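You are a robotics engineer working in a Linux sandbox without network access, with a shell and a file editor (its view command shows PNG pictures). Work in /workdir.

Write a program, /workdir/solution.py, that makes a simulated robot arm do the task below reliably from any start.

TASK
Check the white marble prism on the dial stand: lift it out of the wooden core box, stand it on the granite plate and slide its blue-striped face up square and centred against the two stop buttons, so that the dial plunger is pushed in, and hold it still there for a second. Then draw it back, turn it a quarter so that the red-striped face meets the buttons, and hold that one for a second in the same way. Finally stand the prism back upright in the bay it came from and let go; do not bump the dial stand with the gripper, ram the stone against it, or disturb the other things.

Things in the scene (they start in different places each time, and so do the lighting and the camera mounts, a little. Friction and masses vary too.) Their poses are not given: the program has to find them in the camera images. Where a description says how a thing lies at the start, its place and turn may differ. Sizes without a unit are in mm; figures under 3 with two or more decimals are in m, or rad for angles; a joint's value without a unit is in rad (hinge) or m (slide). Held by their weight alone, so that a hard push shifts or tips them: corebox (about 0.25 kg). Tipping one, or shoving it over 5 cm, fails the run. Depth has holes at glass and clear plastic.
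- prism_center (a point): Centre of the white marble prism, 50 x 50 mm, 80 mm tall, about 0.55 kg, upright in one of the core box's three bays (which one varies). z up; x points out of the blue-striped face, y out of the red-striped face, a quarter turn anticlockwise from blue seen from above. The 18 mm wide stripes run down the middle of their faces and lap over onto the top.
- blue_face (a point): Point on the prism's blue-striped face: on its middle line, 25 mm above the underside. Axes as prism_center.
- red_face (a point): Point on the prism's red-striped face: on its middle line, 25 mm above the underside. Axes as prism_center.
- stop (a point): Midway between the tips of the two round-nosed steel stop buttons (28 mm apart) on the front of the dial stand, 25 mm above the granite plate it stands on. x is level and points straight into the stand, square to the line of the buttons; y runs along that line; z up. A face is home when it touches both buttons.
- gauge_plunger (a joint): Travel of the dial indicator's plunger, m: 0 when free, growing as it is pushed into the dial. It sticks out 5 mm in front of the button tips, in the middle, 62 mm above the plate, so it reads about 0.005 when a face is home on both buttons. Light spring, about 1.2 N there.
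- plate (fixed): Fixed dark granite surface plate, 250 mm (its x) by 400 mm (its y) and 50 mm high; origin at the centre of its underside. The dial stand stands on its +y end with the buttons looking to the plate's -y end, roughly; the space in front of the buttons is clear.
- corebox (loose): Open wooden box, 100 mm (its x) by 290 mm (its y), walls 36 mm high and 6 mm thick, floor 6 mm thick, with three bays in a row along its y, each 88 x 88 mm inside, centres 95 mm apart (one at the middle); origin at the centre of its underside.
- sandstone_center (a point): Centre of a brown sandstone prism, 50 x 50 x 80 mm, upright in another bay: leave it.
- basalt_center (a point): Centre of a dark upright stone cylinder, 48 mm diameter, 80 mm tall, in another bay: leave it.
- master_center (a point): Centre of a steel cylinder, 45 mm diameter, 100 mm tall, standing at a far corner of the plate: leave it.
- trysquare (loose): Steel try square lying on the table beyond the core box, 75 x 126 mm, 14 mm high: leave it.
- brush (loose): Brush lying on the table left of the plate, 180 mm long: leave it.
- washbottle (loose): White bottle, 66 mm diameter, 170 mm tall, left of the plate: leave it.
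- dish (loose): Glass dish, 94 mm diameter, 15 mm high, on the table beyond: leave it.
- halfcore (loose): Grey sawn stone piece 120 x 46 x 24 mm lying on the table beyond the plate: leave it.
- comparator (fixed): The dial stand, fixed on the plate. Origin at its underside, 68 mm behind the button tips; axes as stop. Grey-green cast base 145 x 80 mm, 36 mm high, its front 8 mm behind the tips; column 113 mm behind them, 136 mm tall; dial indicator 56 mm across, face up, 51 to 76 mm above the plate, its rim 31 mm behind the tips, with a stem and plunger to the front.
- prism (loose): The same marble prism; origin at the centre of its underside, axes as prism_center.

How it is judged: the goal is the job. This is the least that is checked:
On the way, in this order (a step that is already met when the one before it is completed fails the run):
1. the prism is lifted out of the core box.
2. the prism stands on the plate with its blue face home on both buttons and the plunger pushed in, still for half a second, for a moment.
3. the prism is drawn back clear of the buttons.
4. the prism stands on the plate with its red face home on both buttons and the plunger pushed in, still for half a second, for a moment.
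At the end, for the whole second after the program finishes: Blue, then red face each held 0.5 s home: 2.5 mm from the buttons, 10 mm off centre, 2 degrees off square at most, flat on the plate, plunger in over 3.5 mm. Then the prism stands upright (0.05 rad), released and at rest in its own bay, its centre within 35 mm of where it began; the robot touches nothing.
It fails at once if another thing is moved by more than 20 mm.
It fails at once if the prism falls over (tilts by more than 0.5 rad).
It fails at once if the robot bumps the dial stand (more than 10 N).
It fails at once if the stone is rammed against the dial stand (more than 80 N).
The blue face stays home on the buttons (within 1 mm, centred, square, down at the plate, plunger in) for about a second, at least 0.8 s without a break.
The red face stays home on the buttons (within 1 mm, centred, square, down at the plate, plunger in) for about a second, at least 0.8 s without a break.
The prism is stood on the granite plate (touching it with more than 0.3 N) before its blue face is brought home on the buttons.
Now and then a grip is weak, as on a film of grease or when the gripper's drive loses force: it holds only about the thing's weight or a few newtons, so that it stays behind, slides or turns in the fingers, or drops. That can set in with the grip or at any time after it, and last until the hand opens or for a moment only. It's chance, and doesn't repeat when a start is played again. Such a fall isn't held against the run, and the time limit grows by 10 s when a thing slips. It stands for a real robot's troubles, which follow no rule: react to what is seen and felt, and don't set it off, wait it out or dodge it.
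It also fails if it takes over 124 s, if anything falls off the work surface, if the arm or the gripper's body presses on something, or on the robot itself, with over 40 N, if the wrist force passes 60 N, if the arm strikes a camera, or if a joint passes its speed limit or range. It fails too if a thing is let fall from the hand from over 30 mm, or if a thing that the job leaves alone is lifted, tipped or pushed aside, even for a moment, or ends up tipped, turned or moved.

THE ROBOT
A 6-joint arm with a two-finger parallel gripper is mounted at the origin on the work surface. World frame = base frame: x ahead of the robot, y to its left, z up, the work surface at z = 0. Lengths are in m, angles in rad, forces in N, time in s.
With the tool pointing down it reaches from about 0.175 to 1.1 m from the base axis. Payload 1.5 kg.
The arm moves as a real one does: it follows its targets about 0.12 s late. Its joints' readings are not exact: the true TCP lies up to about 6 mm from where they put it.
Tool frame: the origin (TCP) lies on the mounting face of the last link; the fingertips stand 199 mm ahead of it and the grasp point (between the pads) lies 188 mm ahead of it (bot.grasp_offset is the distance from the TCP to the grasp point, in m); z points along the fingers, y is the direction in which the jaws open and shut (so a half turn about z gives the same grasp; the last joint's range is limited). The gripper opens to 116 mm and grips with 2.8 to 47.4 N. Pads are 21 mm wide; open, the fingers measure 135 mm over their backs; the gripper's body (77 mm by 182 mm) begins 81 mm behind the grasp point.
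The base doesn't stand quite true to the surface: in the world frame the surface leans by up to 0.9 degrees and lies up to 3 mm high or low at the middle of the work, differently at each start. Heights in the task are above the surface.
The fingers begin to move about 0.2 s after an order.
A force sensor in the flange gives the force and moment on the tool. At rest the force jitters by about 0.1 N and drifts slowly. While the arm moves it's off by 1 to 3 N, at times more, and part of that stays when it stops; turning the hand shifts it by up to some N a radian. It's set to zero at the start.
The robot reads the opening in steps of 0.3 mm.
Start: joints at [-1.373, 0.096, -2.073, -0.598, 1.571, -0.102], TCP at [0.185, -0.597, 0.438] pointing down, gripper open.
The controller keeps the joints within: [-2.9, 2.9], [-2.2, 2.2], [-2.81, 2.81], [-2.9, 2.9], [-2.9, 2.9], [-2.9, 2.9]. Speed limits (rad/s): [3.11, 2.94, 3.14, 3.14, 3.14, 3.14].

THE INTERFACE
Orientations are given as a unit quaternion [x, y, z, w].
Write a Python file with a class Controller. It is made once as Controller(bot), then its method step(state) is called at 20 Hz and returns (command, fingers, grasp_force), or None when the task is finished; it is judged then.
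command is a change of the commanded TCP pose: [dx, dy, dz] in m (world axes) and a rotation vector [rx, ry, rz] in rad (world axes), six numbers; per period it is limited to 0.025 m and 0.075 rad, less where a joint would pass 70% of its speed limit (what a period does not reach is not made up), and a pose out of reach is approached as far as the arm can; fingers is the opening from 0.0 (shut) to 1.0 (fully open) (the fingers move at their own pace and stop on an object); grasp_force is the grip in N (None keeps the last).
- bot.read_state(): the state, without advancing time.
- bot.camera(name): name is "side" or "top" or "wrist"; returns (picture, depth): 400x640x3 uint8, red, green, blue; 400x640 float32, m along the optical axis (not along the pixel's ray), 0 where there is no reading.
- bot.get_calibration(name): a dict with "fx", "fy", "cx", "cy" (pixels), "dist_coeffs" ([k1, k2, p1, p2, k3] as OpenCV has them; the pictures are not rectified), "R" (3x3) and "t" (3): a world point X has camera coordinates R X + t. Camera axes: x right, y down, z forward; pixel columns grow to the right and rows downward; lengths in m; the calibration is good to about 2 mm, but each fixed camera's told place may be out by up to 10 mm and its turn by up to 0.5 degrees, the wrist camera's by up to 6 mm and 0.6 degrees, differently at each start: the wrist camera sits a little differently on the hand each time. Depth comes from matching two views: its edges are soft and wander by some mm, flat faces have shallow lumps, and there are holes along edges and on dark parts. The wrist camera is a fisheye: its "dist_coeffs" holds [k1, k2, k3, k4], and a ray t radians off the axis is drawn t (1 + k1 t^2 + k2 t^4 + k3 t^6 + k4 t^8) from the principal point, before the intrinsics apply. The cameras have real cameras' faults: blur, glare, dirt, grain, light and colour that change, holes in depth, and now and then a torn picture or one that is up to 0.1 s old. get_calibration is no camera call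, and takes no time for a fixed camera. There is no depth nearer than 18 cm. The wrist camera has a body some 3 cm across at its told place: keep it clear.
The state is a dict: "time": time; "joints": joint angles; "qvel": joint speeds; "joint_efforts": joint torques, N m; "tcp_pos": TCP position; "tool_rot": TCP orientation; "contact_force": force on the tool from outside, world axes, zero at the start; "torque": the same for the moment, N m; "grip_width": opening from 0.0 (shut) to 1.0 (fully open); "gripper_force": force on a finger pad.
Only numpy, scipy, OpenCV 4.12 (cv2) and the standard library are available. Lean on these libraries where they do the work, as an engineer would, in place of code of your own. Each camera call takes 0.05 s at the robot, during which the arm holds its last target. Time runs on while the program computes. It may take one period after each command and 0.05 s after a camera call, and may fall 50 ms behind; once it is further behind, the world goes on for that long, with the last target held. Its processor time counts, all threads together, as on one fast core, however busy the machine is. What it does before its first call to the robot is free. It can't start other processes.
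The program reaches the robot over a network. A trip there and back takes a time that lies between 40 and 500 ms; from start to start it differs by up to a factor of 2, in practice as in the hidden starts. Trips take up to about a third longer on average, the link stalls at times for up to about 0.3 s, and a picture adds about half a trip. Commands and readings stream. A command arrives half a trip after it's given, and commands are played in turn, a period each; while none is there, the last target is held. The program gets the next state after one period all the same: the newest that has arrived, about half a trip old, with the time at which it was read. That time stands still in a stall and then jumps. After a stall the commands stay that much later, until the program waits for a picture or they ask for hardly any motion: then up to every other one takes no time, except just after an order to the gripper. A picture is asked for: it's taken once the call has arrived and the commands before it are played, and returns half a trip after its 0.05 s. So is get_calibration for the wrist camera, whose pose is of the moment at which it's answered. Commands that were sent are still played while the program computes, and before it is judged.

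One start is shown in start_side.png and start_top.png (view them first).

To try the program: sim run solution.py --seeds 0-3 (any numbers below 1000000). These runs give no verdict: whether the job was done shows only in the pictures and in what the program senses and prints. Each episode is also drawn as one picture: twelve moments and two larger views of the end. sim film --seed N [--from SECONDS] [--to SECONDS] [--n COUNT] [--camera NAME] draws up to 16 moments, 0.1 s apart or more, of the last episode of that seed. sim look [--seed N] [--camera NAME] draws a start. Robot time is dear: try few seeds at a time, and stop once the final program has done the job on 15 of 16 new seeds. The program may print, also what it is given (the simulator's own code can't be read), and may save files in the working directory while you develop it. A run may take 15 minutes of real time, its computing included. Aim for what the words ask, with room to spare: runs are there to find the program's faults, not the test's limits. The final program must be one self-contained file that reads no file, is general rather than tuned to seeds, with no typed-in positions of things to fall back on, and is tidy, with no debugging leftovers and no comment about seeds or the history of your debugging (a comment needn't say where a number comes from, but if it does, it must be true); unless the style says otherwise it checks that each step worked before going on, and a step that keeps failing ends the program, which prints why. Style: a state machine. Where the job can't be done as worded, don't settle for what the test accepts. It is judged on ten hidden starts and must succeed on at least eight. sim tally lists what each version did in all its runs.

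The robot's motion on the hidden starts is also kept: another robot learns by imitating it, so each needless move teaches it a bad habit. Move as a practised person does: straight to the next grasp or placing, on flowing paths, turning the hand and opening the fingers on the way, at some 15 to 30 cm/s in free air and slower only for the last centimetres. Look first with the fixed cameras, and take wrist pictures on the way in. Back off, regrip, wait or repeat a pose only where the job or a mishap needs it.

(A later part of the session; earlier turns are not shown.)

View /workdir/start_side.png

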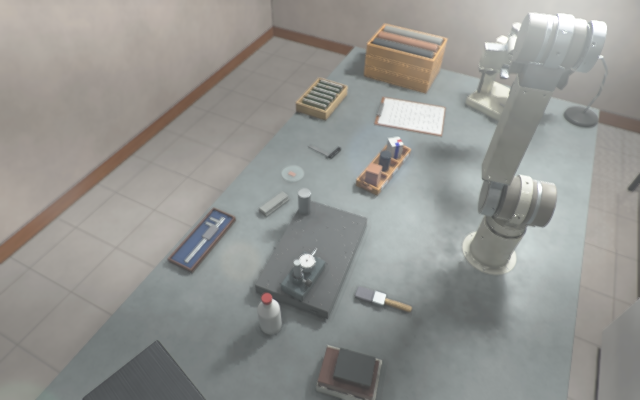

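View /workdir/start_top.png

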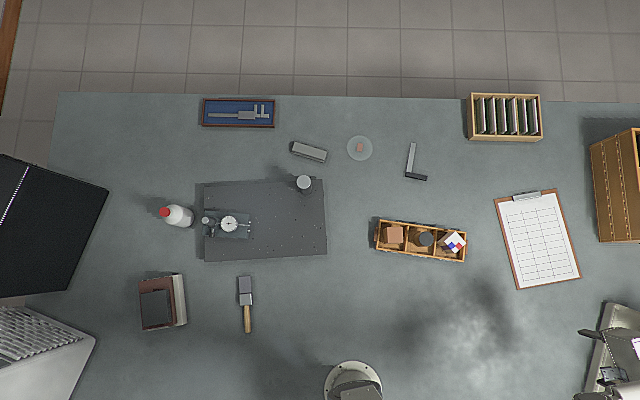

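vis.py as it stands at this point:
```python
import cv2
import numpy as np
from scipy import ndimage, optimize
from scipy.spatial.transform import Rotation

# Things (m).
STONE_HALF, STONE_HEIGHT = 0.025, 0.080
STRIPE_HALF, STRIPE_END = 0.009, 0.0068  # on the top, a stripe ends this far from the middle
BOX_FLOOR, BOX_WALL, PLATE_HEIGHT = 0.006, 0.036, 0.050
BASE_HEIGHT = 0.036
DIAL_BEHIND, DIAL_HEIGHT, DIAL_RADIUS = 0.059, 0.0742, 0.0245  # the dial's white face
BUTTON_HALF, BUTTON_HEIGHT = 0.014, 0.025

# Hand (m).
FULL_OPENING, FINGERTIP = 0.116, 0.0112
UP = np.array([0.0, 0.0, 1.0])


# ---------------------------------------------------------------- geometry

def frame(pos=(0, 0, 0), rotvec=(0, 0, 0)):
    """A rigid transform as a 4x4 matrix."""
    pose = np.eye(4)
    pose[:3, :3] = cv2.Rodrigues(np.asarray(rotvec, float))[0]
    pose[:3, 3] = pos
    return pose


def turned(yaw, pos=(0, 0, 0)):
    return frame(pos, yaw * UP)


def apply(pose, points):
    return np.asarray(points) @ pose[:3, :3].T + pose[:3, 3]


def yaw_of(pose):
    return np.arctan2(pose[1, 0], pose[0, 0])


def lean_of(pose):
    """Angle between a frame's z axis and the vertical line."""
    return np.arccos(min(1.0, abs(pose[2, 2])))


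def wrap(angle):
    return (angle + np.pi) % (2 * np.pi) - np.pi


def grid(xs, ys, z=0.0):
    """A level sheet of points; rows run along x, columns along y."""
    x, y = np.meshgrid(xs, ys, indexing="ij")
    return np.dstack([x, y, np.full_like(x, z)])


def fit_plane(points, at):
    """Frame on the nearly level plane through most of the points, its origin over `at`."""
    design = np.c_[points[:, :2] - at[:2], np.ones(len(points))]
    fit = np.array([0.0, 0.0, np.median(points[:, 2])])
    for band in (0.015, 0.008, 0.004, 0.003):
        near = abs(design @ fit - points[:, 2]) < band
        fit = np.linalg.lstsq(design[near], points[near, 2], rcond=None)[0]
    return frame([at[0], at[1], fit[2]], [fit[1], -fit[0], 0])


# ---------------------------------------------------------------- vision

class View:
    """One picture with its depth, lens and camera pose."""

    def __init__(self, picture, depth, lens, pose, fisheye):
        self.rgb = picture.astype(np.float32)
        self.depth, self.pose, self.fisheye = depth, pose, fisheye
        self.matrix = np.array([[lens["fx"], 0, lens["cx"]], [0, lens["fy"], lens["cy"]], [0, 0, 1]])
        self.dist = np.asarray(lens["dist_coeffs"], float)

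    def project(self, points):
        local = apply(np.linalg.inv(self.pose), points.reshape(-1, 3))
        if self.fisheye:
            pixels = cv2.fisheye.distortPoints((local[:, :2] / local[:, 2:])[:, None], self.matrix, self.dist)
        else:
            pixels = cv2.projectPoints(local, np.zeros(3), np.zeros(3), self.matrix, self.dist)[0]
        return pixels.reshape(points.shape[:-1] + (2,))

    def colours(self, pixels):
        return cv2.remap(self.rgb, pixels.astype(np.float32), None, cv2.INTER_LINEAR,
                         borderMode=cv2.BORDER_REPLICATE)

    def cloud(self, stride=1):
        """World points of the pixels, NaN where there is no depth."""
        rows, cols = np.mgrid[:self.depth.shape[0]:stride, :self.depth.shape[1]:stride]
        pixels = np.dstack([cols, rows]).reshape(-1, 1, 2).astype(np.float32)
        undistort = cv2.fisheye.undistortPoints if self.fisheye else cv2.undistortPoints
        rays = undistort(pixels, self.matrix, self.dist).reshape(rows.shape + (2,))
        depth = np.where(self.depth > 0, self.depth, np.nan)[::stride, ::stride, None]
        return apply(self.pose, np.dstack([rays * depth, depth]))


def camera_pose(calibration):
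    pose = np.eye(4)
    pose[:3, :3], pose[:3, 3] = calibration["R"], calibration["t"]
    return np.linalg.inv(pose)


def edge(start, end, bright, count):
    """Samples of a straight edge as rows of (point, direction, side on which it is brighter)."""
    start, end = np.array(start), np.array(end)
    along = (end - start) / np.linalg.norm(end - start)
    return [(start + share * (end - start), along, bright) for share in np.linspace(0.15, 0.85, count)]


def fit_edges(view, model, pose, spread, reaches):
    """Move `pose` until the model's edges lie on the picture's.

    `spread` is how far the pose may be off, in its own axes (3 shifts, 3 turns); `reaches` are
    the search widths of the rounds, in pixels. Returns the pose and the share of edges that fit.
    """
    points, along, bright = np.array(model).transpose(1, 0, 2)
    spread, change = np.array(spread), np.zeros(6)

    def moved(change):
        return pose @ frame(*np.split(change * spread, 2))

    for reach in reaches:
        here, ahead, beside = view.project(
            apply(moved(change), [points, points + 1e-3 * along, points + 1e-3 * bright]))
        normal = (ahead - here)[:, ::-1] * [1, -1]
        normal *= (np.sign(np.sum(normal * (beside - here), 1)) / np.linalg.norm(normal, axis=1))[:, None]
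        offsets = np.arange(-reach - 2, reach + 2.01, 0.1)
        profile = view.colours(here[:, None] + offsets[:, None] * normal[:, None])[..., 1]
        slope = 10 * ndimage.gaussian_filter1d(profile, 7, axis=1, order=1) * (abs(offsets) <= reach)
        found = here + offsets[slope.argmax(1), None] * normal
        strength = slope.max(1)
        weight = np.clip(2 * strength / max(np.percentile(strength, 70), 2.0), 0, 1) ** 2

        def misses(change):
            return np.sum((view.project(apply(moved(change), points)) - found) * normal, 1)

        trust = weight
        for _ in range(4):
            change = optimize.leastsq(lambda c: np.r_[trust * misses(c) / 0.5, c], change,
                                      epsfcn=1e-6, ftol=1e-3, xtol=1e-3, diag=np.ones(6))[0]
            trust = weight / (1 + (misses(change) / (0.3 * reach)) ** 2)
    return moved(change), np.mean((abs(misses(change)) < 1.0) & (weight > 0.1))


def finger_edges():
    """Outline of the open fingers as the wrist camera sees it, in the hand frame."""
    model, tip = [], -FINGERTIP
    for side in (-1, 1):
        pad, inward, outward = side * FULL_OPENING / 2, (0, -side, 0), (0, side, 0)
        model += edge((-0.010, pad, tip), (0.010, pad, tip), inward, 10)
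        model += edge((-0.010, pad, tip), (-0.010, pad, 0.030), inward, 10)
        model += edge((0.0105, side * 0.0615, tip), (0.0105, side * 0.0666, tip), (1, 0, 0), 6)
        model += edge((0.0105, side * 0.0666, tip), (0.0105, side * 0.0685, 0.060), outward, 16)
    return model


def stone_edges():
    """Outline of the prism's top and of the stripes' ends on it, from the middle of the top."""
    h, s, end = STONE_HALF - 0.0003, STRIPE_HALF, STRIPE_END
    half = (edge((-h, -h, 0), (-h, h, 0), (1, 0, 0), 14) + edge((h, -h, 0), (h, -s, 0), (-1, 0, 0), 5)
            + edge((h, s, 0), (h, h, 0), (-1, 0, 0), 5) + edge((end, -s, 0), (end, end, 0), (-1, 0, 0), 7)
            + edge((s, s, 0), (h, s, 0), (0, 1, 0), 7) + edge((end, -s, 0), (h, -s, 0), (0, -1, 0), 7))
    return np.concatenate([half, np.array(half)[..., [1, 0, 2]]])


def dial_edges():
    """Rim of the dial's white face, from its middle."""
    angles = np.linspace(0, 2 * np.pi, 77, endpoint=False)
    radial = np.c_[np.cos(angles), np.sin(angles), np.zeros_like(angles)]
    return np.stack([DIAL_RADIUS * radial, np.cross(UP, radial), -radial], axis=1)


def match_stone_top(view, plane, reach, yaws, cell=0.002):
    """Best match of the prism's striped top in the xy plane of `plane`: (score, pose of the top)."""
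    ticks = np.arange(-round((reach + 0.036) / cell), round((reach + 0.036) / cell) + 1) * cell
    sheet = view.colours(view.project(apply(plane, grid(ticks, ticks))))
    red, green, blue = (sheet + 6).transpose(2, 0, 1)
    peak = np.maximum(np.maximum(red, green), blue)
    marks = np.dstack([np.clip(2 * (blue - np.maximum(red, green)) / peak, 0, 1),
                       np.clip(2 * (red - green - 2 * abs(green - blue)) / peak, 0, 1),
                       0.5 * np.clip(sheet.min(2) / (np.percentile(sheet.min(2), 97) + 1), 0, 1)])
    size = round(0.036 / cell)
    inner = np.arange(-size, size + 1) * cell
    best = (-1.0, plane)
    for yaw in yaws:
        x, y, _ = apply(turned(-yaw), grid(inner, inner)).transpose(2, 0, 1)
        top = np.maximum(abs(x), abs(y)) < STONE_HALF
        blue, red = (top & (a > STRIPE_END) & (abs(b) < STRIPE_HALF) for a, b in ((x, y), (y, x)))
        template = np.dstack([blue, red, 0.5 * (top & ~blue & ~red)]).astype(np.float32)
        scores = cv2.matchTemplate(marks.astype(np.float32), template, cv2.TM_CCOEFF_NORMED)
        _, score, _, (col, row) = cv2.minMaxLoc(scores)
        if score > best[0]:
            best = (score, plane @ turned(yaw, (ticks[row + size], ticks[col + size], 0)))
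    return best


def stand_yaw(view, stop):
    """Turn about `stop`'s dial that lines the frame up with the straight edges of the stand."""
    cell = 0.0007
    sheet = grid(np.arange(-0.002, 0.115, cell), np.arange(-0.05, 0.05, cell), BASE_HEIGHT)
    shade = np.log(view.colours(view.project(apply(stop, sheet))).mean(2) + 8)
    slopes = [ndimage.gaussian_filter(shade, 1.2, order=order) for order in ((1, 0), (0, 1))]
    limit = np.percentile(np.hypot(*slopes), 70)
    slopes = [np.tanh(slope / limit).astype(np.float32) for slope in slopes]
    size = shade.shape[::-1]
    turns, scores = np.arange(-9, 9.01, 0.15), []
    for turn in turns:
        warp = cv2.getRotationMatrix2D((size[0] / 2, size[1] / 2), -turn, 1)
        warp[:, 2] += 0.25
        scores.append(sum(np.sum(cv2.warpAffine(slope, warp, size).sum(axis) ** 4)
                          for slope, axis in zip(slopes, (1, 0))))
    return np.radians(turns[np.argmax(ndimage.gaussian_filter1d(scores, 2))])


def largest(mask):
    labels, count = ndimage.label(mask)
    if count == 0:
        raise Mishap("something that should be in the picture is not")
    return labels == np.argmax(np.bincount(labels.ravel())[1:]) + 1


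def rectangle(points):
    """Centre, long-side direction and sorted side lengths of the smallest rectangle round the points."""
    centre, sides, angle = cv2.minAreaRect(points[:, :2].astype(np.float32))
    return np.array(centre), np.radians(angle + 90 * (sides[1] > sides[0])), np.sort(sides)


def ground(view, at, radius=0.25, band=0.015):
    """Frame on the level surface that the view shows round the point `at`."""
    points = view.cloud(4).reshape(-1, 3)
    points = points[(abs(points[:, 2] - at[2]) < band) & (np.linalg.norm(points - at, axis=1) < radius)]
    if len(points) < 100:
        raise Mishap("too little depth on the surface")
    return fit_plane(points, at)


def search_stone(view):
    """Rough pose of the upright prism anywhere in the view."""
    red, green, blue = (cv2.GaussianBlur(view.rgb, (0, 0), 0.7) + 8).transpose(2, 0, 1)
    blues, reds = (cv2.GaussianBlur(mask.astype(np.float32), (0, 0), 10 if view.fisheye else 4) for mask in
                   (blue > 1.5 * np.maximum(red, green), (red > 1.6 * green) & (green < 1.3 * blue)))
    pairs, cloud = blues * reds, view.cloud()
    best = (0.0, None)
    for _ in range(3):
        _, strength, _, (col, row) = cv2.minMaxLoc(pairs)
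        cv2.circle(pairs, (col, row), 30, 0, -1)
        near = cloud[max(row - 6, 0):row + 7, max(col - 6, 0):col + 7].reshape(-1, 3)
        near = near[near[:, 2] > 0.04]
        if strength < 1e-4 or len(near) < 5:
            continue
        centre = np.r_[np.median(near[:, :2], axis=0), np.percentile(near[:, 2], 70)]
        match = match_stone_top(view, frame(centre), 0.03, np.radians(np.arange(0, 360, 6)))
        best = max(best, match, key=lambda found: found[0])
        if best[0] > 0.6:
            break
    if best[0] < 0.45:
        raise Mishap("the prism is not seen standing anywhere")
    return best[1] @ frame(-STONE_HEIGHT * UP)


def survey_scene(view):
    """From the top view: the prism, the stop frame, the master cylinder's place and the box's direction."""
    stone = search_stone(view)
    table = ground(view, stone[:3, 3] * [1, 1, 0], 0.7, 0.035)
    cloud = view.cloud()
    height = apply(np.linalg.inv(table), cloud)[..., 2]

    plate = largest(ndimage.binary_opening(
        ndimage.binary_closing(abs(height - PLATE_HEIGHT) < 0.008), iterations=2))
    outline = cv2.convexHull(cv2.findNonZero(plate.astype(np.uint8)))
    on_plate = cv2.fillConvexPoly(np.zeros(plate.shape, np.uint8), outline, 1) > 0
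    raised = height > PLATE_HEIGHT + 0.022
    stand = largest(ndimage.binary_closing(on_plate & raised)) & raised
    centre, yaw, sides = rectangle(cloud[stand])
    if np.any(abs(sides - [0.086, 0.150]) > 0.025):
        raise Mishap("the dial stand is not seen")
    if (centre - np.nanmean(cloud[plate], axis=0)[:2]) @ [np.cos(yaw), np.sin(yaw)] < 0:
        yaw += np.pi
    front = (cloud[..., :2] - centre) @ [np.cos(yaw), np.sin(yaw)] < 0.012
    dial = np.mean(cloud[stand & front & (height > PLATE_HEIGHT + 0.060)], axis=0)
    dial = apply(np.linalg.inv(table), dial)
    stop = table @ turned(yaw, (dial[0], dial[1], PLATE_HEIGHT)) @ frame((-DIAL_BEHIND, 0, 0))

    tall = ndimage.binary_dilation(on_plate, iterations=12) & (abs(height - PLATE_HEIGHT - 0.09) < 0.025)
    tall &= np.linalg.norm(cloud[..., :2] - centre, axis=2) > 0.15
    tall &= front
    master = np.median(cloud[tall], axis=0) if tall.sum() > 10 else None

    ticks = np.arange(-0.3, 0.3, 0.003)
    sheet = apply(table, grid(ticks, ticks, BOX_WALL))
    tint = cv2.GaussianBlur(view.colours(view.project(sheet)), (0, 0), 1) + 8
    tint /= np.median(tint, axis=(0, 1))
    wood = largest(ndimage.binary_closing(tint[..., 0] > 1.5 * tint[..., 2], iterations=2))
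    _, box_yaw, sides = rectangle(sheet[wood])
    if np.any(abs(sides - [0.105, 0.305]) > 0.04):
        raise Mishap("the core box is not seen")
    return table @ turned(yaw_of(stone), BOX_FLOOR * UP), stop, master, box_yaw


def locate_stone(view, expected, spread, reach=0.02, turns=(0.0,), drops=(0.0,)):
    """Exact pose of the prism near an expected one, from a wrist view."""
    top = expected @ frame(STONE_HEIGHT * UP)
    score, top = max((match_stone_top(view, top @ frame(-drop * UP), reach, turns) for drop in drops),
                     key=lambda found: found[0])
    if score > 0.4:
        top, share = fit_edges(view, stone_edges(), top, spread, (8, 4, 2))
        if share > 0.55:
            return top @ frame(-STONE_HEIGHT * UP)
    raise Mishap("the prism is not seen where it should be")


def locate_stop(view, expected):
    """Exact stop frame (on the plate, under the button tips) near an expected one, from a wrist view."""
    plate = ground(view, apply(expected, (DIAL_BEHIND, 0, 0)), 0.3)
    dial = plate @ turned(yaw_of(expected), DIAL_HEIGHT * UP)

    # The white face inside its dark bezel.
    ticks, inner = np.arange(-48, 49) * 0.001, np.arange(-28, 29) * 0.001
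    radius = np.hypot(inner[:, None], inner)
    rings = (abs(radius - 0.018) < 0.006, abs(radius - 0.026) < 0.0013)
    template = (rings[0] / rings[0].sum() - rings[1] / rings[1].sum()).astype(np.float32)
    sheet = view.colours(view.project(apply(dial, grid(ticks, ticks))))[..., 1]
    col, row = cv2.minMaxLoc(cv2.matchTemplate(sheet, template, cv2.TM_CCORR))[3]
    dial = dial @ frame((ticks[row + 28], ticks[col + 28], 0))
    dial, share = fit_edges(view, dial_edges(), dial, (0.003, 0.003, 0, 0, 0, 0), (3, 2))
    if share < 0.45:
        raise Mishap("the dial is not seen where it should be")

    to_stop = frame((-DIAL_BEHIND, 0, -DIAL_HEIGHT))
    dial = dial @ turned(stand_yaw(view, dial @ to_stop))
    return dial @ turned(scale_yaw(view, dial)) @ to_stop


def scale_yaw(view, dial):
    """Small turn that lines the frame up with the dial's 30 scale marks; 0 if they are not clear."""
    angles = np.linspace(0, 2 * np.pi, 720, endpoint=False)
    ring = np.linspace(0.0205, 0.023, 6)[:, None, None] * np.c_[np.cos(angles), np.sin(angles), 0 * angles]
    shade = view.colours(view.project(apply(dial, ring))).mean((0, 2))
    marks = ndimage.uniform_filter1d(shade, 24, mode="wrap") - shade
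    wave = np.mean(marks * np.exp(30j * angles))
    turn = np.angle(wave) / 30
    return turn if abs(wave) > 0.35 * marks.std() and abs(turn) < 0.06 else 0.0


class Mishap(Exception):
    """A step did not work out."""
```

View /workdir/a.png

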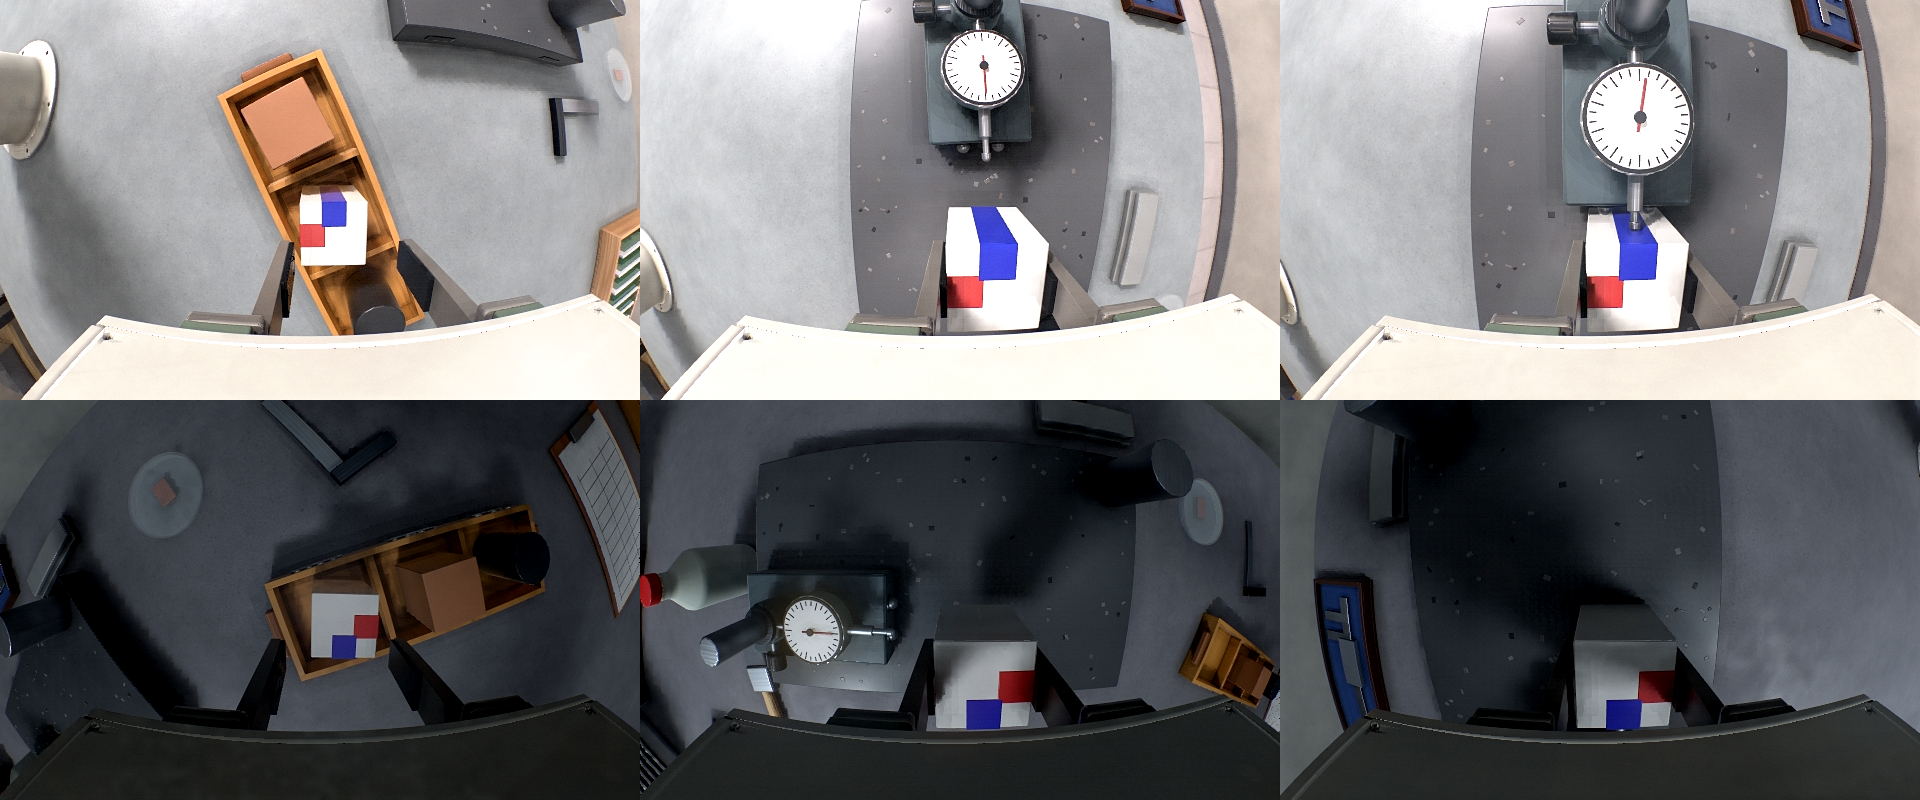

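```bash
cd /workdir; python3 - <<'E'
s=open('vis.py').read()
s=s[s.index('# ---------------------------------------------------------------- geometry'):s.index('class Mishap')]
head='''"""Check the marble prism's blue and red faces on the dial stand, then put it back in its bay.

The top camera gives the layout; wrist pictures on the way in give the exact poses; the plate, the
buttons and the floor of the bay are found by touch. The jaws always hold the two faces beside the
one being checked, so that no finger comes near the plunger. That takes one regrip on the plate.

Frames, all with z up: "stone" is under the middle of the prism, x out of its blue face; "stop" is
on the plate under the button tips, x into the stand; "hand" is at the grasp point, x towards the
wrist camera, y along the jaws.
"""
from collections import deque

import cv2
import numpy as np
from numpy.linalg import inv, norm
from scipy import ndimage, optimize
from scipy.spatial.transform import Rotation

# Things (m).
STONE_HALF, STONE_HEIGHT = 0.025, 0.080
STRIPE_HALF, STRIPE_END = 0.009, 0.0068  # on the top, a stripe ends this far from the middle
BOX_FLOOR, BOX_WALL, PLATE_HEIGHT, BASE_HEIGHT = 0.006, 0.036, 0.050, 0.036
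DIAL_BEHIND, DIAL_HEIGHT, DIAL_RADIUS = 0.059, 0.0742, 0.0245  # the dial's white face
DIAL_TRAVEL = 0.010  # of the plunger, per turn of the needle

# Robot (m, rad, s, N).
PERIOD = 0.05
FULL_OPENING, FINGERTIP = 0.116, 0.0112
BODY_FRONT, BODY_HEIGHT = 0.0385, 0.081  # the edge of the gripper's body that bounds the wrist view
ARM_OFFSET = 0.064  # of the tool axis from the plane of the arm
WRIST_RANGE = 2.8
GRIP_FORCE = 26.0

# Motion (m, rad, s).
FAST, MEDIUM, SLOW, CREEP, TURN_RATE = 0.27, 0.13, 0.04, 0.0025, 1.35
GRASP_HEIGHT = 0.047  # over the prism's underside: the fingertips stay above the box's walls
HOVER = 0.075  # over the grasp, for the wrist picture
CARRY_HEIGHT = 0.118  # of the prism's underside over the table: clear of the other stones
NARROW, WIDE = 0.067, 0.088  # openings: between the stones; to turn the hand round the prism
LOOK_GAP, LAND_GAP, REGRIP_GAP = 0.036, 0.018, 0.050  # from the prism's face to the buttons
MASTER_CLEARANCE = 0.10

BLUE, RED, BAY = "blue face", "red face", "return to the bay"
FACE_YAW = {BLUE: 0.0, RED: np.pi / 2}
MAX_MISHAPS = 4  # for each of the three goals
UP = np.array([0.0, 0.0, 1.0])


class Mishap(Exception):
    """A step did not work out."""


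'''
s=s.replace('np.linalg.inv','inv').replace('np.linalg.norm','norm')
a=s.index('def locate_stone');b=s.index('def locate_stop')
s=s[:a]+'''def locate_stone(view, expected, spread, turns=(0.0,), drops=(0.0,)):
    """Exact pose of the prism near an expected one, from a wrist view."""
    top = expected @ frame(STONE_HEIGHT * UP)
    score, top = max((match_stone_top(view, top @ frame(-drop * UP), 0.024, turns) for drop in drops),
                     key=lambda found: found[0])
    if score > 0.4:
        model = stone_edges()
        model = model[view.clear_of_gripper(apply(top, model[:, 0]))]
        if len(model) > 30:
            top, share = fit_edges(view, model, top, spread, (8, 4, 2))
            if share > 0.55:
                return top @ frame(-STONE_HEIGHT * UP)
    raise Mishap("the prism is not seen where it should be")


def locate_standing(view, expected, table):
    """Exact pose of the prism standing below the hand."""
    top = ground(view, apply(expected, STONE_HEIGHT * UP), 0.035, 0.025, stride=2)
    level = ground(view, apply(table, apply(inv(table), top[:3, 3]) * [1, 1, 0]), 0.35, 0.025)
    level[:3, 3] = top[:3, 3]
    stone = locate_stone(view, level @ turned(yaw_of(expected), -STONE_HEIGHT * UP),
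                         (0.004, 0.004, 0.001, 0, 0, 0.1), turns=np.radians(np.arange(-24, 25, 6)))
    return stone, lean_of(inv(level) @ top)


def locate_held(view, expected):
    """Pose of the prism in the hand, where it can only have slid or pitched between the pads."""
    stone = locate_stone(view, view.hand @ expected, (0.004, 0.004, 0.01, 0, 0.1, 0),
                         drops=(0.0, 0.012, 0.024, -0.012))
    return inv(view.hand) @ stone


'''+s[b:]
s=s.replace("def ground(view, at, radius=0.25, band=0.015):","def ground(view, at, radius, band=0.015, stride=4):").replace("view.cloud(4)","view.cloud(stride)")
s=s.replace('''    """One picture with its depth, lens and camera pose."""

    def __init__(self, picture, depth, lens, pose, fisheye):''','''    """One picture with its depth, lens and camera pose; for the wrist camera also the hand's pose."""

    def __init__(self, picture, depth, lens, pose, hand=None):''').replace("self.depth, self.pose, self.fisheye = depth, pose, fisheye","self.depth, self.pose, self.hand, self.fisheye = depth, pose, hand, hand is not None")
s=s.replace('''

def camera_pose''','''
    def clear_of_gripper(self, points):
        """Which of the points the gripper's body does not hide from the wrist camera."""
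        eye, local = apply(inv(self.hand), self.pose[:3, 3]), apply(inv(self.hand), points)
        share = (eye[2] - BODY_HEIGHT) / (eye[2] - local[:, 2])
        return eye[0] + share * (local[:, 0] - eye[0]) > BODY_FRONT


def camera_pose''')
s+='''def read_dial(view, stop):
    """The plunger's travel (up to half a turn) from the red needle, or None if that is not clear."""
    angles = np.radians(np.arange(-180, 180))
    ring = np.linspace(0.007, 0.017, 8)[:, None, None] * np.c_[-np.cos(angles), np.sin(angles), 0 * angles]
    dial, share = fit_edges(view, dial_edges(), stop @ frame((DIAL_BEHIND, 0, DIAL_HEIGHT)),
                            (0.003, 0.003, 0.003, 0, 0, 0), (8, 4, 2))
    red, green, _ = view.colours(view.project(apply(dial, ring))).mean(0).T
    redness = (red - green) / (red + 8)
    if share < 0.6 or redness.max() - np.median(redness) < 0.25:
        return None
    return abs(angles[redness.argmax()]) / (2 * np.pi) * DIAL_TRAVEL


'''
open('solution.py','w').write(head+s+'''# ---------------------------------------------------------------- paths

def base_angle(position):
    """The first joint's angle with the hand pointing down over a position."""
    return np.arctan2(position[1], position[0]) - np.arcsin(ARM_OFFSET / norm(position[:2]))


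def to_target(hand):
    """A hand pose as (x, y, z, two small tilts, yaw), the yaw unwound as the last joint takes it."""
    base = base_angle(hand[:3, 3])
    return np.r_[hand[:3, 3], -hand[1, 2], hand[0, 2], base + wrap(yaw_of(hand) - base)]


def to_hand(target):
    return frame(target[:3], (target[3], target[4], 0)) @ turned(target[5])


def wrist_reaches(hand):
    return abs(wrap(yaw_of(hand) - base_angle(hand[:3, 3]))) < WRIST_RANGE


def raised(pose, height):
    return frame(height * UP) @ pose


def flowing_path(start, legs):
    """Targets, one per period, along legs of (hand pose, speed), with rounded corners and soft ends."""
    knots, times = [start], [0.0]
    for hand, speed in legs:
        knots.append(to_target(hand))
        change = knots[-1] - knots[-2]
        times.append(times[-1] + max(norm(change[:3]) / speed, norm(change[3:]) / TURN_RATE, 1e-3))
    window = np.hanning(11 if max(speed for _, speed in legs) > MEDIUM else 8)[1:-1]
    ticks = np.arange(2 - len(window), np.ceil(times[-1] / PERIOD) + len(window)) * PERIOD
    return np.column_stack([np.convolve(np.interp(ticks, times, column), window / window.sum(), "valid")
                            for column in np.transpose(knots)])


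def detour(start, end, obstacle):
    """A hand pose (in a list) that takes the line from start to end round the obstacle, if one is needed."""
    if obstacle is None:
        return []
    first, change = to_target(start), to_target(end) - to_target(start)
    share = (obstacle[:2] - first[:2]) @ change[:2] / (change[:2] @ change[:2] + 1e-9)
    via = first + share * change
    if not 0 < share < 1 or norm(via[:2] - obstacle[:2]) > MASTER_CLEARANCE:
        return []
    away = via[:2] - obstacle[:2]
    via[:2] = obstacle[:2] + 1.1 * MASTER_CLEARANCE * away / norm(away)
    return [to_hand(via)]


# ---------------------------------------------------------------- the arm

class Arm:
    """Senses and basic moves. The moves are generators that yield one hand target per period."""

    def __init__(self, bot):
        self.bot = bot
        self.tcp_to_hand = frame(bot.grasp_offset * UP, (np.pi, 0, 0))
        self.opening = FULL_OPENING
        self.sent = deque(maxlen=30)
        self.wrenches = deque(maxlen=3)
        self.lags = deque([8], maxlen=9)
        self.state = self.hand = self.lens = self.mount = None

    def sense(self, state):
        before, self.state = self.hand, state
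        self.hand = frame(state["tcp_pos"], Rotation.from_quat(state["tool_rot"]).as_rotvec()) @ self.tcp_to_hand
        self.wrenches.append(np.r_[state["contact_force"], state["torque"]])
        if before is None:
            self.sent.append(to_target(self.hand))
        elif norm(self.hand[:3, 3] - before[:3, 3]) > 0.004:
            self.lags.append(1 + np.argmin(norm(np.array(self.sent)[::-1, :3] - self.hand[:3, 3], axis=1)))

    def command(self, target):
        old, new = (to_hand(each) @ inv(self.tcp_to_hand) for each in (self.target, target))
        self.sent.append(target)
        turn = Rotation.from_matrix(new[:3, :3] @ old[:3, :3].T).as_rotvec()
        return np.r_[new[:3, 3] - old[:3, 3], turn], self.opening / FULL_OPENING, GRIP_FORCE

    @property
    def target(self):
        return self.sent[-1]

    @property
    def lag(self):
        """Periods from a command to the reading that shows it."""
        return int(np.median(self.lags))

    @property
    def wrench(self):
        return np.mean(self.wrenches, axis=0)

    @property
    def width(self):
        return self.state["grip_width"] * FULL_OPENING

    @property
    def on_stone(self):
        """Whether the jaws are shut on two faces of the prism."""
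        return self.opening == 0 and abs(self.width - 2 * STONE_HALF) < 0.003

    def move(self, *legs, watch=None):
        for target in flowing_path(self.target, legs):
            if watch:
                watch()
            yield target

    def wait(self, periods, until=lambda: False):
        """Hold the target until the condition is met, for at most so many periods."""
        for _ in range(periods):
            if until():
                return True
            yield self.target
        return until()

    def brake(self):
        step = self.target - self.sent[max(len(self.sent) - 2, 0)]
        for share in (0.75, 0.5, 0.25):
            yield self.target + share * step

    def open(self, opening):
        self.opening = opening
        if not (yield from self.wait(50, lambda: self.width > 2 * STONE_HALF + 0.004)):
            raise Mishap("the fingers do not open")

    def picture(self):
        picture, depth = self.bot.camera("wrist")
        self.sense(self.bot.read_state())
        return View(picture, depth, self.lens, self.hand @ self.mount, self.hand)

    def look(self, measure, settle=4):
        """Measure something in a wrist picture; a bad picture is taken again once."""
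        yield from self.wait(settle)
        try:
            return measure(self.picture())
        except Mishap:
            return measure(self.picture())

    def calibrate_camera(self):
        """Find how the wrist camera really sits on the hand, from where it sees the open fingers."""
        self.lens = self.bot.get_calibration("wrist")
        self.sense(self.bot.read_state())
        self.mount = inv(self.hand) @ camera_pose(self.lens)
        view = self.picture()
        seen, share = fit_edges(view, finger_edges(), view.hand, [0.004] * 3 + [0.005] * 3, (14, 6, 3))
        if share < 0.6:
            raise Mishap("the wrist camera does not show the fingers")
        self.mount = inv(seen) @ view.pose


# ---------------------------------------------------------------- the job

class Controller:
    """State machine. A state is a generator that yields hand targets and returns the next state.

    survey -> approach -> grasp -> carry_to_stand -> set_down -> slide_home -> hold -> draw_back
    -> regrip -> grasp (-> line_up -> set_down) -> slide_home -> hold -> carry_to_bay -> let_go.
    A Mishap in any state leads to recover.
    """

    def __init__(self, bot):
        self.bot, self.arm = bot, Arm(bot)
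        self.goal = BLUE
        self.mishaps = {BLUE: 0, RED: 0, BAY: 0}
        self.table = self.stop = self.bay = self.master = self.box_yaw = None
        self.stop_measured = False
        self.stone = None  # where the prism last stood
        self.held = None  # its pose in the hand
        self.tare = np.zeros(6)  # the wrench with nothing but the hand on the sensor
        self.weight = 5.4
        self.running = self.survey()

    def step(self, state):
        self.arm.sense(state)
        while self.running:
            try:
                return self.arm.command(next(self.running))
            except StopIteration as ended:
                self.running = ended.value() if ended.value else None
            except Mishap as mishap:
                self.mishaps[self.goal] += 1
                if self.mishaps[self.goal] > MAX_MISHAPS:
                    print(f"Giving up, the {self.goal} keeps failing: {mishap}.")
                    self.running = None
                else:
                    print(f"{state['time']:.1f} s, {self.goal}: {mishap}; recovering.")
                    self.running = self.survey() if self.stone is None else self.recover()
        return None

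    # ------------------------------------------------------------ states

    def survey(self):
        """Find the things with the top camera."""
        calibration = self.bot.get_calibration("top")
        scene = survey_scene(View(*self.bot.camera("top"), calibration, camera_pose(calibration)))
        self.arm.calibrate_camera()
        self.stone, self.stop, self.master, self.box_yaw = scene
        self.table = self.stone @ frame(-BOX_FLOOR * UP)
        yield self.arm.target
        return self.approach

    def approach(self):
        """Come over the prism, measure it, and bring the fingers down beside it."""
        arm = self.arm
        self.held = self.choose_grasp()
        arm.opening = NARROW
        hover = raised(self.holding(self.stone), HOVER)
        yield from arm.move((hover, FAST))
        stone, _ = yield from arm.look(lambda view: locate_standing(view, self.stone, self.table))
        if self.bay is None:
            # The prism, seen by both cameras, shows how far off the top camera is.
            shift = frame(stone[:3, 3] - self.stone[:3, 3])
            self.table, self.stop, self.bay = shift @ self.table, shift @ self.stop, stone
        self.stone = stone
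        grasp = self.holding(stone)
        yield from arm.move((raised(grasp, 0.055), MEDIUM), (raised(grasp, 0.008), MEDIUM), (grasp, SLOW))
        return self.grasp

    def grasp(self):
        """Shut the fingers on the prism."""
        arm = self.arm
        arm.opening = 0.0
        for _ in range(60):
            if arm.width > 2 * STONE_HALF + 0.010:
                self.tare = arm.wrench
            if arm.on_stone and arm.state["gripper_force"] > 0.6 * GRIP_FORCE:
                break
            yield arm.target
        else:
            raise Mishap("the fingers got no firm grip on the prism")
        if self.goal == BAY:
            return self.carry_to_bay
        offset = inv(self.facing(REGRIP_GAP)) @ self.stone
        if not self.stop_measured or norm(offset[:3, 3]) > 0.06:
            return self.carry_to_stand
        lined_up = abs(yaw_of(offset)) < 0.03 and abs(apply(inv(self.stop), self.stone[:3, 3])[1]) < 0.004
        return self.slide_home if lined_up else self.line_up

    def carry_to_stand(self):
        """Lift the prism out, carry it to the stand, and measure the stand and the grip there."""
        arm = self.arm
        viewpoint = self.viewpoint(to_hand(arm.target))
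        yield from self.carry(viewpoint)
        view = yield from arm.look(self.check_grip, settle=5)
        for _ in range(3):
            try:
                self.stop, self.stop_measured = locate_stop(view, self.stop), True
                return self.set_down
            except Mishap:
                # Glare on the dial goes with the camera's place.
                swing = 0.5 if yaw_of(inv(self.stop) @ viewpoint) < 0 else -0.5
                viewpoint = viewpoint @ turned(swing)
                yield from arm.move((viewpoint, MEDIUM))
                view = yield from arm.look(self.check_grip)
        raise Mishap("the dial stand cannot be measured")

    def line_up(self):
        """Lift the prism just off the plate and turn its face to the buttons."""
        clear = self.facing(LOOK_GAP)
        unturned = clear @ turned(yaw_of(inv(clear) @ self.stone))
        legs = [(raised(self.holding(self.stone), 0.006), SLOW)]
        if self.gap() < LOOK_GAP:
            legs.append((raised(self.holding(unturned), 0.007), MEDIUM))
        yield from self.stand_on(self.facing(LAND_GAP), *legs, (raised(self.holding(clear), 0.008), MEDIUM))
        return self.slide_home

    def set_down(self):
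        """Stand the prism on the plate, its face to the buttons."""
        yield from self.stand_on(self.facing(LAND_GAP), (raised(self.holding(self.facing(0.028)), 0.018), MEDIUM))
        return self.slide_home

    def slide_home(self):
        """Slide the prism along the plate until it bears on both buttons and on the plate."""
        arm = self.arm
        start = inv(self.stop) @ to_hand(arm.target)
        near = inv(self.stop) @ self.holding(self.facing(min(0.0008, self.gap())))
        near[2, 3] = start[2, 3]
        sink, drags = 0.0, [0.4]
        for target in flowing_path(arm.target, [(self.stop @ near, SLOW)]):
            push, support, _ = self.feel()
            sink += self.sinking(support)
            if self.gap() > 0.006 and support > 3 and push > 0.5:
                drags.append(push / support)
            yield target - np.r_[sink * UP, 0, 0, 0]
        friction = np.clip(np.median(drags), 0.25, 0.7)

        seated = 0
        for _ in range(200):
            push, support, off_centre = self.feel()
            pressed = push - friction * support > (2.5 if seated else 3.5) and self.gap() < 0.003
            stands = support > (1.0 if seated else 2.0)
            square = abs(off_centre) < (0.011 if seated else 0.008)
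            if self.gap() < -0.004:
                raise Mishap("the prism slides in the fingers")
            seated = seated + 1 if pressed and stands and square else 0
            if seated > arm.lag:
                return self.hold
            step = np.zeros(6)
            if not seated:
                step[2] = -self.sinking(support) if stands else -0.4 * CREEP * PERIOD
                if not pressed:
                    step[:3] += 0.8 * CREEP * PERIOD * self.stop[:3, 0]
                elif not square:
                    step[5] = 0.012 * PERIOD * np.sign(off_centre)
            yield arm.target + step
        raise Mishap("the face does not settle on both buttons")

    def hold(self):
        """Keep the face home for a second, checking by force and by sight that it is."""
        arm = self.arm
        until = arm.state["time"] + 1.1 - arm.lag * PERIOD
        view = yield from arm.look(self.check_grip, settle=0)
        travel = read_dial(view, self.stop) if self.camera_faces_stand() else None
        if abs(self.gap()) > 0.004 or (travel is not None and travel < 0.004):
            raise Mishap("the face is not home")
        yield from arm.wait(60, lambda: arm.state["time"] >= until or self.feel()[0] < 2.5)
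        if self.feel()[0] < 2.5:
            raise Mishap("the face did not stay on the buttons")
        print(f"The {self.goal} was held home" + (f"; the dial read {1000 * travel:.1f} mm." if travel else "."))
        self.stone = arm.hand @ self.held
        self.goal = RED if self.goal == BLUE else BAY
        return self.draw_back if self.goal == RED else self.carry_to_bay

    def draw_back(self):
        """Draw the prism back; give it its quarter turn now if the wrist has the range, else after the regrip."""
        unturned = self.facing(0.028) @ turned(np.pi / 2)
        spot = self.facing(REGRIP_GAP) @ turned(0 if self.camera_faces_stand() else np.pi / 2)
        yield from self.stand_on(spot, (raised(self.holding(unturned), 0.006), MEDIUM))
        return self.regrip

    def regrip(self):
        """Let go on the plate and turn the open hand round the prism to its other two faces."""
        arm = self.arm
        arm.opening = WIDE
        stone = yield from arm.look(
            lambda view: locate_stone(view, self.stone, (0.004, 0.004, 0.002, 0, 0, 0.1)), settle=6)
        yield from arm.open(WIDE)
        if norm((inv(arm.hand) @ stone)[:2, 3]) > 0.005:
            centred = to_hand(arm.target)
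            centred[:3, 3] = apply(stone, GRASP_HEIGHT * UP)
            yield from arm.move((centred, MEDIUM))
        self.stone = stone
        self.held = self.choose_grasp()
        yield from arm.move((self.holding(stone), MEDIUM))
        return self.grasp

    def carry_to_bay(self):
        """Carry the prism back and stand it in its bay, the jaws across the box."""
        arm = self.arm
        turn = self.box_yaw - yaw_of(self.holding(self.bay))
        places = [self.bay @ turned(turn + half) for half in (0, np.pi)]
        place = min((place for place in places if wrist_reaches(self.holding(place))),
                    key=lambda place: abs(to_target(self.holding(place))[5] - arm.target[5]))
        yield from self.carry(raised(self.holding(place), CARRY_HEIGHT - BOX_FLOOR),
                              (raised(self.holding(place), 0.06), FAST))
        yield from arm.look(self.check_grip, settle=1)
        yield from self.stand_on(place, (raised(self.holding(place), 0.04), MEDIUM))
        return self.let_go

    def let_go(self):
        """Release the prism, rise clear, and see that it stands in its bay."""
        arm = self.arm
        yield from arm.open(NARROW)
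        yield from arm.move((raised(to_hand(arm.target), HOVER + 0.01), FAST))
        self.stone, lean = yield from arm.look(lambda view: locate_standing(view, self.stone, self.table))
        offset = self.stone[:3, 3] - self.bay[:3, 3]
        if norm(offset[:2]) > 0.02 or abs(offset[2]) > 0.008 or lean > 0.15:
            raise Mishap("the prism does not stand properly in its bay")
        print(f"Done: the prism is back, {1000 * norm(offset):.1f} mm from where it began.")

    def recover(self):
        """Put the prism down if it is still in the hand, let go, and find it again."""
        arm = self.arm
        yield from arm.brake()
        yield from arm.wait(arm.lag + 2)
        if arm.on_stone and self.support() < 0.5 * self.weight:
            yield from self.put_down()
        yield from arm.open(max(NARROW, arm.opening))
        hand = to_hand(arm.target)
        height = max(self.stone[2, 3] + GRASP_HEIGHT + HOVER - hand[2, 3], 0.0)
        yield from arm.move((raised(hand, height), FAST))
        self.stone = yield from self.find_stone()
        return self.approach

    # ------------------------------------------------------------ shared moves

    def carry(self, end, *legs):
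        """Take the prism up from where it stands and over everything to the hand pose `end`."""
        start = to_hand(self.arm.target)
        height = apply(inv(self.table), (start @ self.held)[:3, 3])[2]
        if norm(start[:2, 3] - self.stop[:2, 3]) < STONE_HALF + LAND_GAP:
            back = -self.stop[:3, 0]
            first = frame(0.018 * back + 0.004 * UP) @ start
            top = frame(0.08 * back + (CARRY_HEIGHT - height) * UP) @ start
        else:
            first, top = raised(start, 0.03), raised(start, max(CARRY_HEIGHT - height, 0.03))
        over = [top, *detour(top, end, self.master), end]
        yield from self.arm.move((first, MEDIUM), *((hand, FAST) for hand in over), *legs, watch=self.watch_grip)

    def stand_on(self, place, *legs):
        """Go along the legs to just over `place`, then lower the prism until the surface bears it."""
        arm, hand = self.arm, self.holding(place)
        yield from arm.move(*legs, (raised(hand, 0.007), MEDIUM), (raised(hand, -0.0003), SLOW),
                            watch=self.watch_grip)
        free = []
        for _ in range(round(0.009 / (CREEP * PERIOD))):
            self.watch_grip()
            low = (inv(hand) @ arm.hand)[2, 3] < 0.005
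            if low and self.support() > 3.0:
                break
            if low:
                free.append(arm.wrench)
            yield arm.target - np.r_[CREEP * PERIOD * UP, 0, 0, 0]
        else:
            raise Mishap("the prism does not touch down")
        if len(free) > 5:
            hanging = np.median(free[-12:], axis=0)
            self.weight = self.tare[2] - hanging[2]
            self.tare = hanging + np.r_[self.weight * UP, 0, 0, 0]
        # Take back what was commanded while the news of the touch was on its way.
        yield np.r_[arm.target[:2], min(arm.sent[-arm.lag][2], hand[2, 3] + 0.001), arm.target[3:]]
        self.stone = place.copy()
        self.stone[:3, 3] = (arm.hand @ self.held)[:3, 3]

    def put_down(self):
        """Stand a badly held prism on the plate, to be gripped afresh."""
        arm = self.arm
        self.held = yield from arm.look(lambda view: locate_held(view, self.held), settle=0)
        spot = self.stop @ frame((-STONE_HALF - REGRIP_GAP, 0, 0))
        spot = spot @ turned(yaw_of(inv(spot) @ arm.hand @ self.held))
        start, above = to_hand(arm.target), raised(self.holding(spot), 0.008)
        above[2, 3] = max(above[2, 3], start[2, 3])
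        yield from self.stand_on(spot, *((hand, FAST) for hand in [*detour(start, above, self.master), above]))

    def find_stone(self):
        """Look for the prism with the wrist camera, then with the fixed ones."""
        try:
            return (yield from self.arm.look(search_stone))
        except Mishap:
            yield from self.arm.move((raised(to_hand(self.arm.target), 0.3 - self.arm.target[2]), FAST))
        return (yield from self.arm.look(search_stone))

    # ------------------------------------------------------------ planning

    def facing(self, gap):
        """The prism's pose on the plate with the face now due at `gap` from the buttons."""
        return self.stop @ turned(-FACE_YAW[self.goal], (-STONE_HALF - gap, 0, 0))

    def holding(self, stone):
        """The hand pose that gives the held prism this pose."""
        return stone @ inv(self.held)

    def viewpoint(self, hand):
        """The pose before the stand, coming from `hand`, from which the wrist camera sees the dial."""
        spot = self.stop @ frame((-STONE_HALF - LOOK_GAP, 0, GRASP_HEIGHT + 0.05))
        if (inv(self.stop) @ self.holding(self.facing(0)))[0, 0] > 0:
            return spot
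        # The camera will end up on the far side of the hand, so it looks sideways in passing.
        return spot @ turned(np.clip(to_target(hand)[5] - to_target(spot)[5], -1.6, -1.4))

    def choose_grasp(self):
        """The prism's pose in the hand that leaves the due face free and takes the least turning."""
        options = []
        for yaw in np.arange(4) * np.pi / 2 if self.goal == BAY else FACE_YAW[self.goal] + np.array([0, np.pi]):
            self.held = inv(turned(yaw, GRASP_HEIGHT * UP))
            poses = [self.holding(self.stone)]
            if self.goal != BAY:
                poses += [] if self.stop_measured else [self.viewpoint(poses[0])]
                poses += [self.holding(self.facing(0))]
            if all(map(wrist_reaches, poses)):
                turning = abs(np.diff([self.arm.target[5]] + [to_target(pose)[5] for pose in poses])).sum()
                sees_dial = yaw == FACE_YAW.get(self.goal)
                options.append((turning - 0.8 * sees_dial, self.held))
        if not options:
            raise Mishap("the wrist cannot reach a grasp")
        return min(options, key=lambda option: option[0])[1]

    # ------------------------------------------------------------ checks

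    def gap(self):
        """Distance from the held prism's nearest face to the buttons."""
        return -apply(inv(self.stop) @ self.arm.hand @ self.held, 0.025 * UP)[0] - STONE_HALF

    def camera_faces_stand(self):
        return (inv(self.stop) @ self.arm.hand)[0, 0] > 0

    def support(self):
        """Force with which the surface bears the held prism."""
        return self.arm.wrench[2] - self.tare[2] + self.weight

    def feel(self):
        """At the stand: the push towards it, the plate's support, and how far off the face's middle the push acts."""
        self.watch_grip()
        force, moment = (self.arm.wrench - self.tare).reshape(2, 3) @ self.stop[:3, :3]
        if norm(force) > 40:
            raise Mishap("the prism is blocked")
        return -force[0], max(self.support(), 0.0), (moment[2] - STONE_HALF * force[1]) / max(-force[0], 3.0)

    def watch_grip(self):
        if not self.arm.on_stone:
            raise Mishap("the prism slipped out of the fingers")

    def check_grip(self, view):
        """See how the prism sits in the fingers: a slide is allowed for, a turn is a mishap."""
        seen = locate_held(view, self.held)
        top = apply(seen, STONE_HEIGHT * UP)
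        if lean_of(seen) > 0.035 or abs(top[0]) > 0.010 or top[2] < 0.012:
            raise Mishap("the prism has shifted in the fingers")
        self.held[[0, 2], 3] = top[0], top[2] - STONE_HEIGHT
        return view
''')
E
cat > dbg.py <<'E'


# ---- development wrapper
import pickle as _pk
_C=Controller
def v6(T): return np.r_[T[:3,3]*1e3,np.degrees([-T[1,2],T[0,2],yaw_of(T)])].round(1)
np.set_printoptions(precision=2,suppress=True,linewidth=160)
_pics=[]
_vi=View.__init__
def _init(s,*a): _pics.append(a);_vi(s,*a)
View.__init__=_init
_lh=locate_held
def locate_held(v,e):
    r=_lh(v,e);print('      held',v6(r@frame(.08*UP)));return r
class Controller(_C):
    def __init__(s,bot):
        s.log=[];s.name='';s.id=int(abs(bot.get_calibration('top')['t'][0])*1e7);s.seq=[];super().__init__(bot)
    def step(s,st):
        r=None
        try:
            r=super().step(st)
            r=s.hook(r,st) if r and hasattr(s,'hook') else r
            n=s.running.__name__ if s.running else 'end';a=s.arm
            if s.held is not None:
                f,m=(a.wrench-s.tare).reshape(2,3)@s.stop[:3,:3]
                s.log.append((n,st['time'],v6(inv(s.stop)@to_hand(a.target)),v6(inv(s.stop)@a.hand),f,m,a.width,st['gripper_force'],s.gap(),s.support(),st['joints']))
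            if n!=s.name:
                s.seq.append('%s %.1f'%(n,st['time']))
                if s.name=='slide_home':
                    L=[l for l in s.log[:-1]][::-1];L=L[:[l[0]!='slide_home' for l in L].index(True)]
                    print('      home: hand',L[0][3],'gap %.1f'%(1e3*L[0][8]),'F',L[0][4],'sup %.1f'%L[0][9],'off %.1f'%(1e3*(L[0][5][2]-.025*L[0][4][1])/-L[0][4][0]),'maxsup %.1f'%max(l[9] for l in L),'air %.2f'%np.mean([l[9]<1 for l in L]),'lag',a.lag,'w %.1f'%s.weight)
                s.name=n
            return r
        finally:
            if r is None:
                print('     ',s.id,'blue yaw',None if s.bay is None else v6(s.bay)[5],' | '.join(s.seq));_pk.dump((s.log,_pics,s.stop,s.bay),open('d/r_%d.pkl'%s.id,'wb'))
E
cat > go.sh <<'E'
cat solution.py dbg.py $2 > dev.py; sim run dev.py --seeds $1 | sed 's/peaks (.*limit)//' | grep -v '^  printed'
E
sh go.sh 0-3
```

```text
seed 0: ran (17.39 s, 0.17 s of it while the program computed)
  : {'wrist_N': 7.19, 'joint_speed': 0.34}
    8.7 s, blue face: the prism is not seen where it should be; recovering.
    10.3 s, blue face: the prism is not seen where it should be; recovering.
    11.9 s, blue face: the prism is not seen where it should be; recovering.
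    13.5 s, blue face: the prism is not seen where it should be; recovering.
    Giving up, the blue face keeps failing: the prism is not seen where it should be.
          1040315 blue yaw 78.6 survey 0.0 | approach 1.2 | grasp 5.2 | carry_to_stand 5.9 | recover 8.7 | end 15.1
seed 1: ran (15.77 s, 0.15 s of it while the program computed)
  : {'wrist_N': 6.81, 'joint_speed': 0.18}
    8.7 s, blue face: the prism is not seen where it should be; recovering.
    9.9 s, blue face: the prism is not seen where it should be; recovering.
    11.2 s, blue face: the prism is not seen where it should be; recovering.
    12.4 s, blue face: the prism is not seen where it should be; recovering.
    Giving up, the blue face keeps failing: the prism is not seen where it should be.
          1302542 blue yaw 149.2 survey 0.0 | approach 1.0 | grasp 5.3 | carry_to_stand 6.0 | recover 8.7 | end 13.7
seed 2: ran (17.83 s, 0.15 s of it while the program computed)
  : {'wrist_N': 6.76, 'joint_speed': 0.33}
    9.0 s, blue face: the prism is not seen where it should be; recovering.
    10.6 s, blue face: the prism is not seen where it should be; recovering.
    12.2 s, blue face: the prism is not seen where it should be; recovering.
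    13.8 s, blue face: the prism is not seen where it should be; recovering.
    Giving up, the blue face keeps failing: the prism is not seen where it should be.
          899641 blue yaw 79.6 survey 0.0 | approach 1.3 | grasp 5.4 | carry_to_stand 6.0 | recover 9.0 | end 15.5
seed 3: ran (17.54 s, 0.2 s of it while the program computed)
  : {'wrist_N': 7.3, 'joint_speed': 0.23}
    8.6 s, blue face: the prism is not seen where it should be; recovering.
    10.2 s, blue face: the prism is not seen where it should be; recovering.
    11.8 s, blue face: the prism is not seen where it should be; recovering.
    13.5 s, blue face: the prism is not seen where it should be; recovering.
    Giving up, the blue face keeps failing: the prism is not seen where it should be.
          1078469 blue yaw 112.0 survey 0.0 | approach 1.3 | grasp 5.3 | carry_to_stand 6.0 | recover 8.6 | end 15.1
seed 0 drawn, picture: /workdir/pics/film_15_0.png
seed 1 drawn, picture: /workdir/pics/film_15_1.png
seed 2 drawn, picture: /workdir/pics/film_15_2.png
seed 3 drawn, picture: /workdir/pics/film_15_3.png
4 run
```

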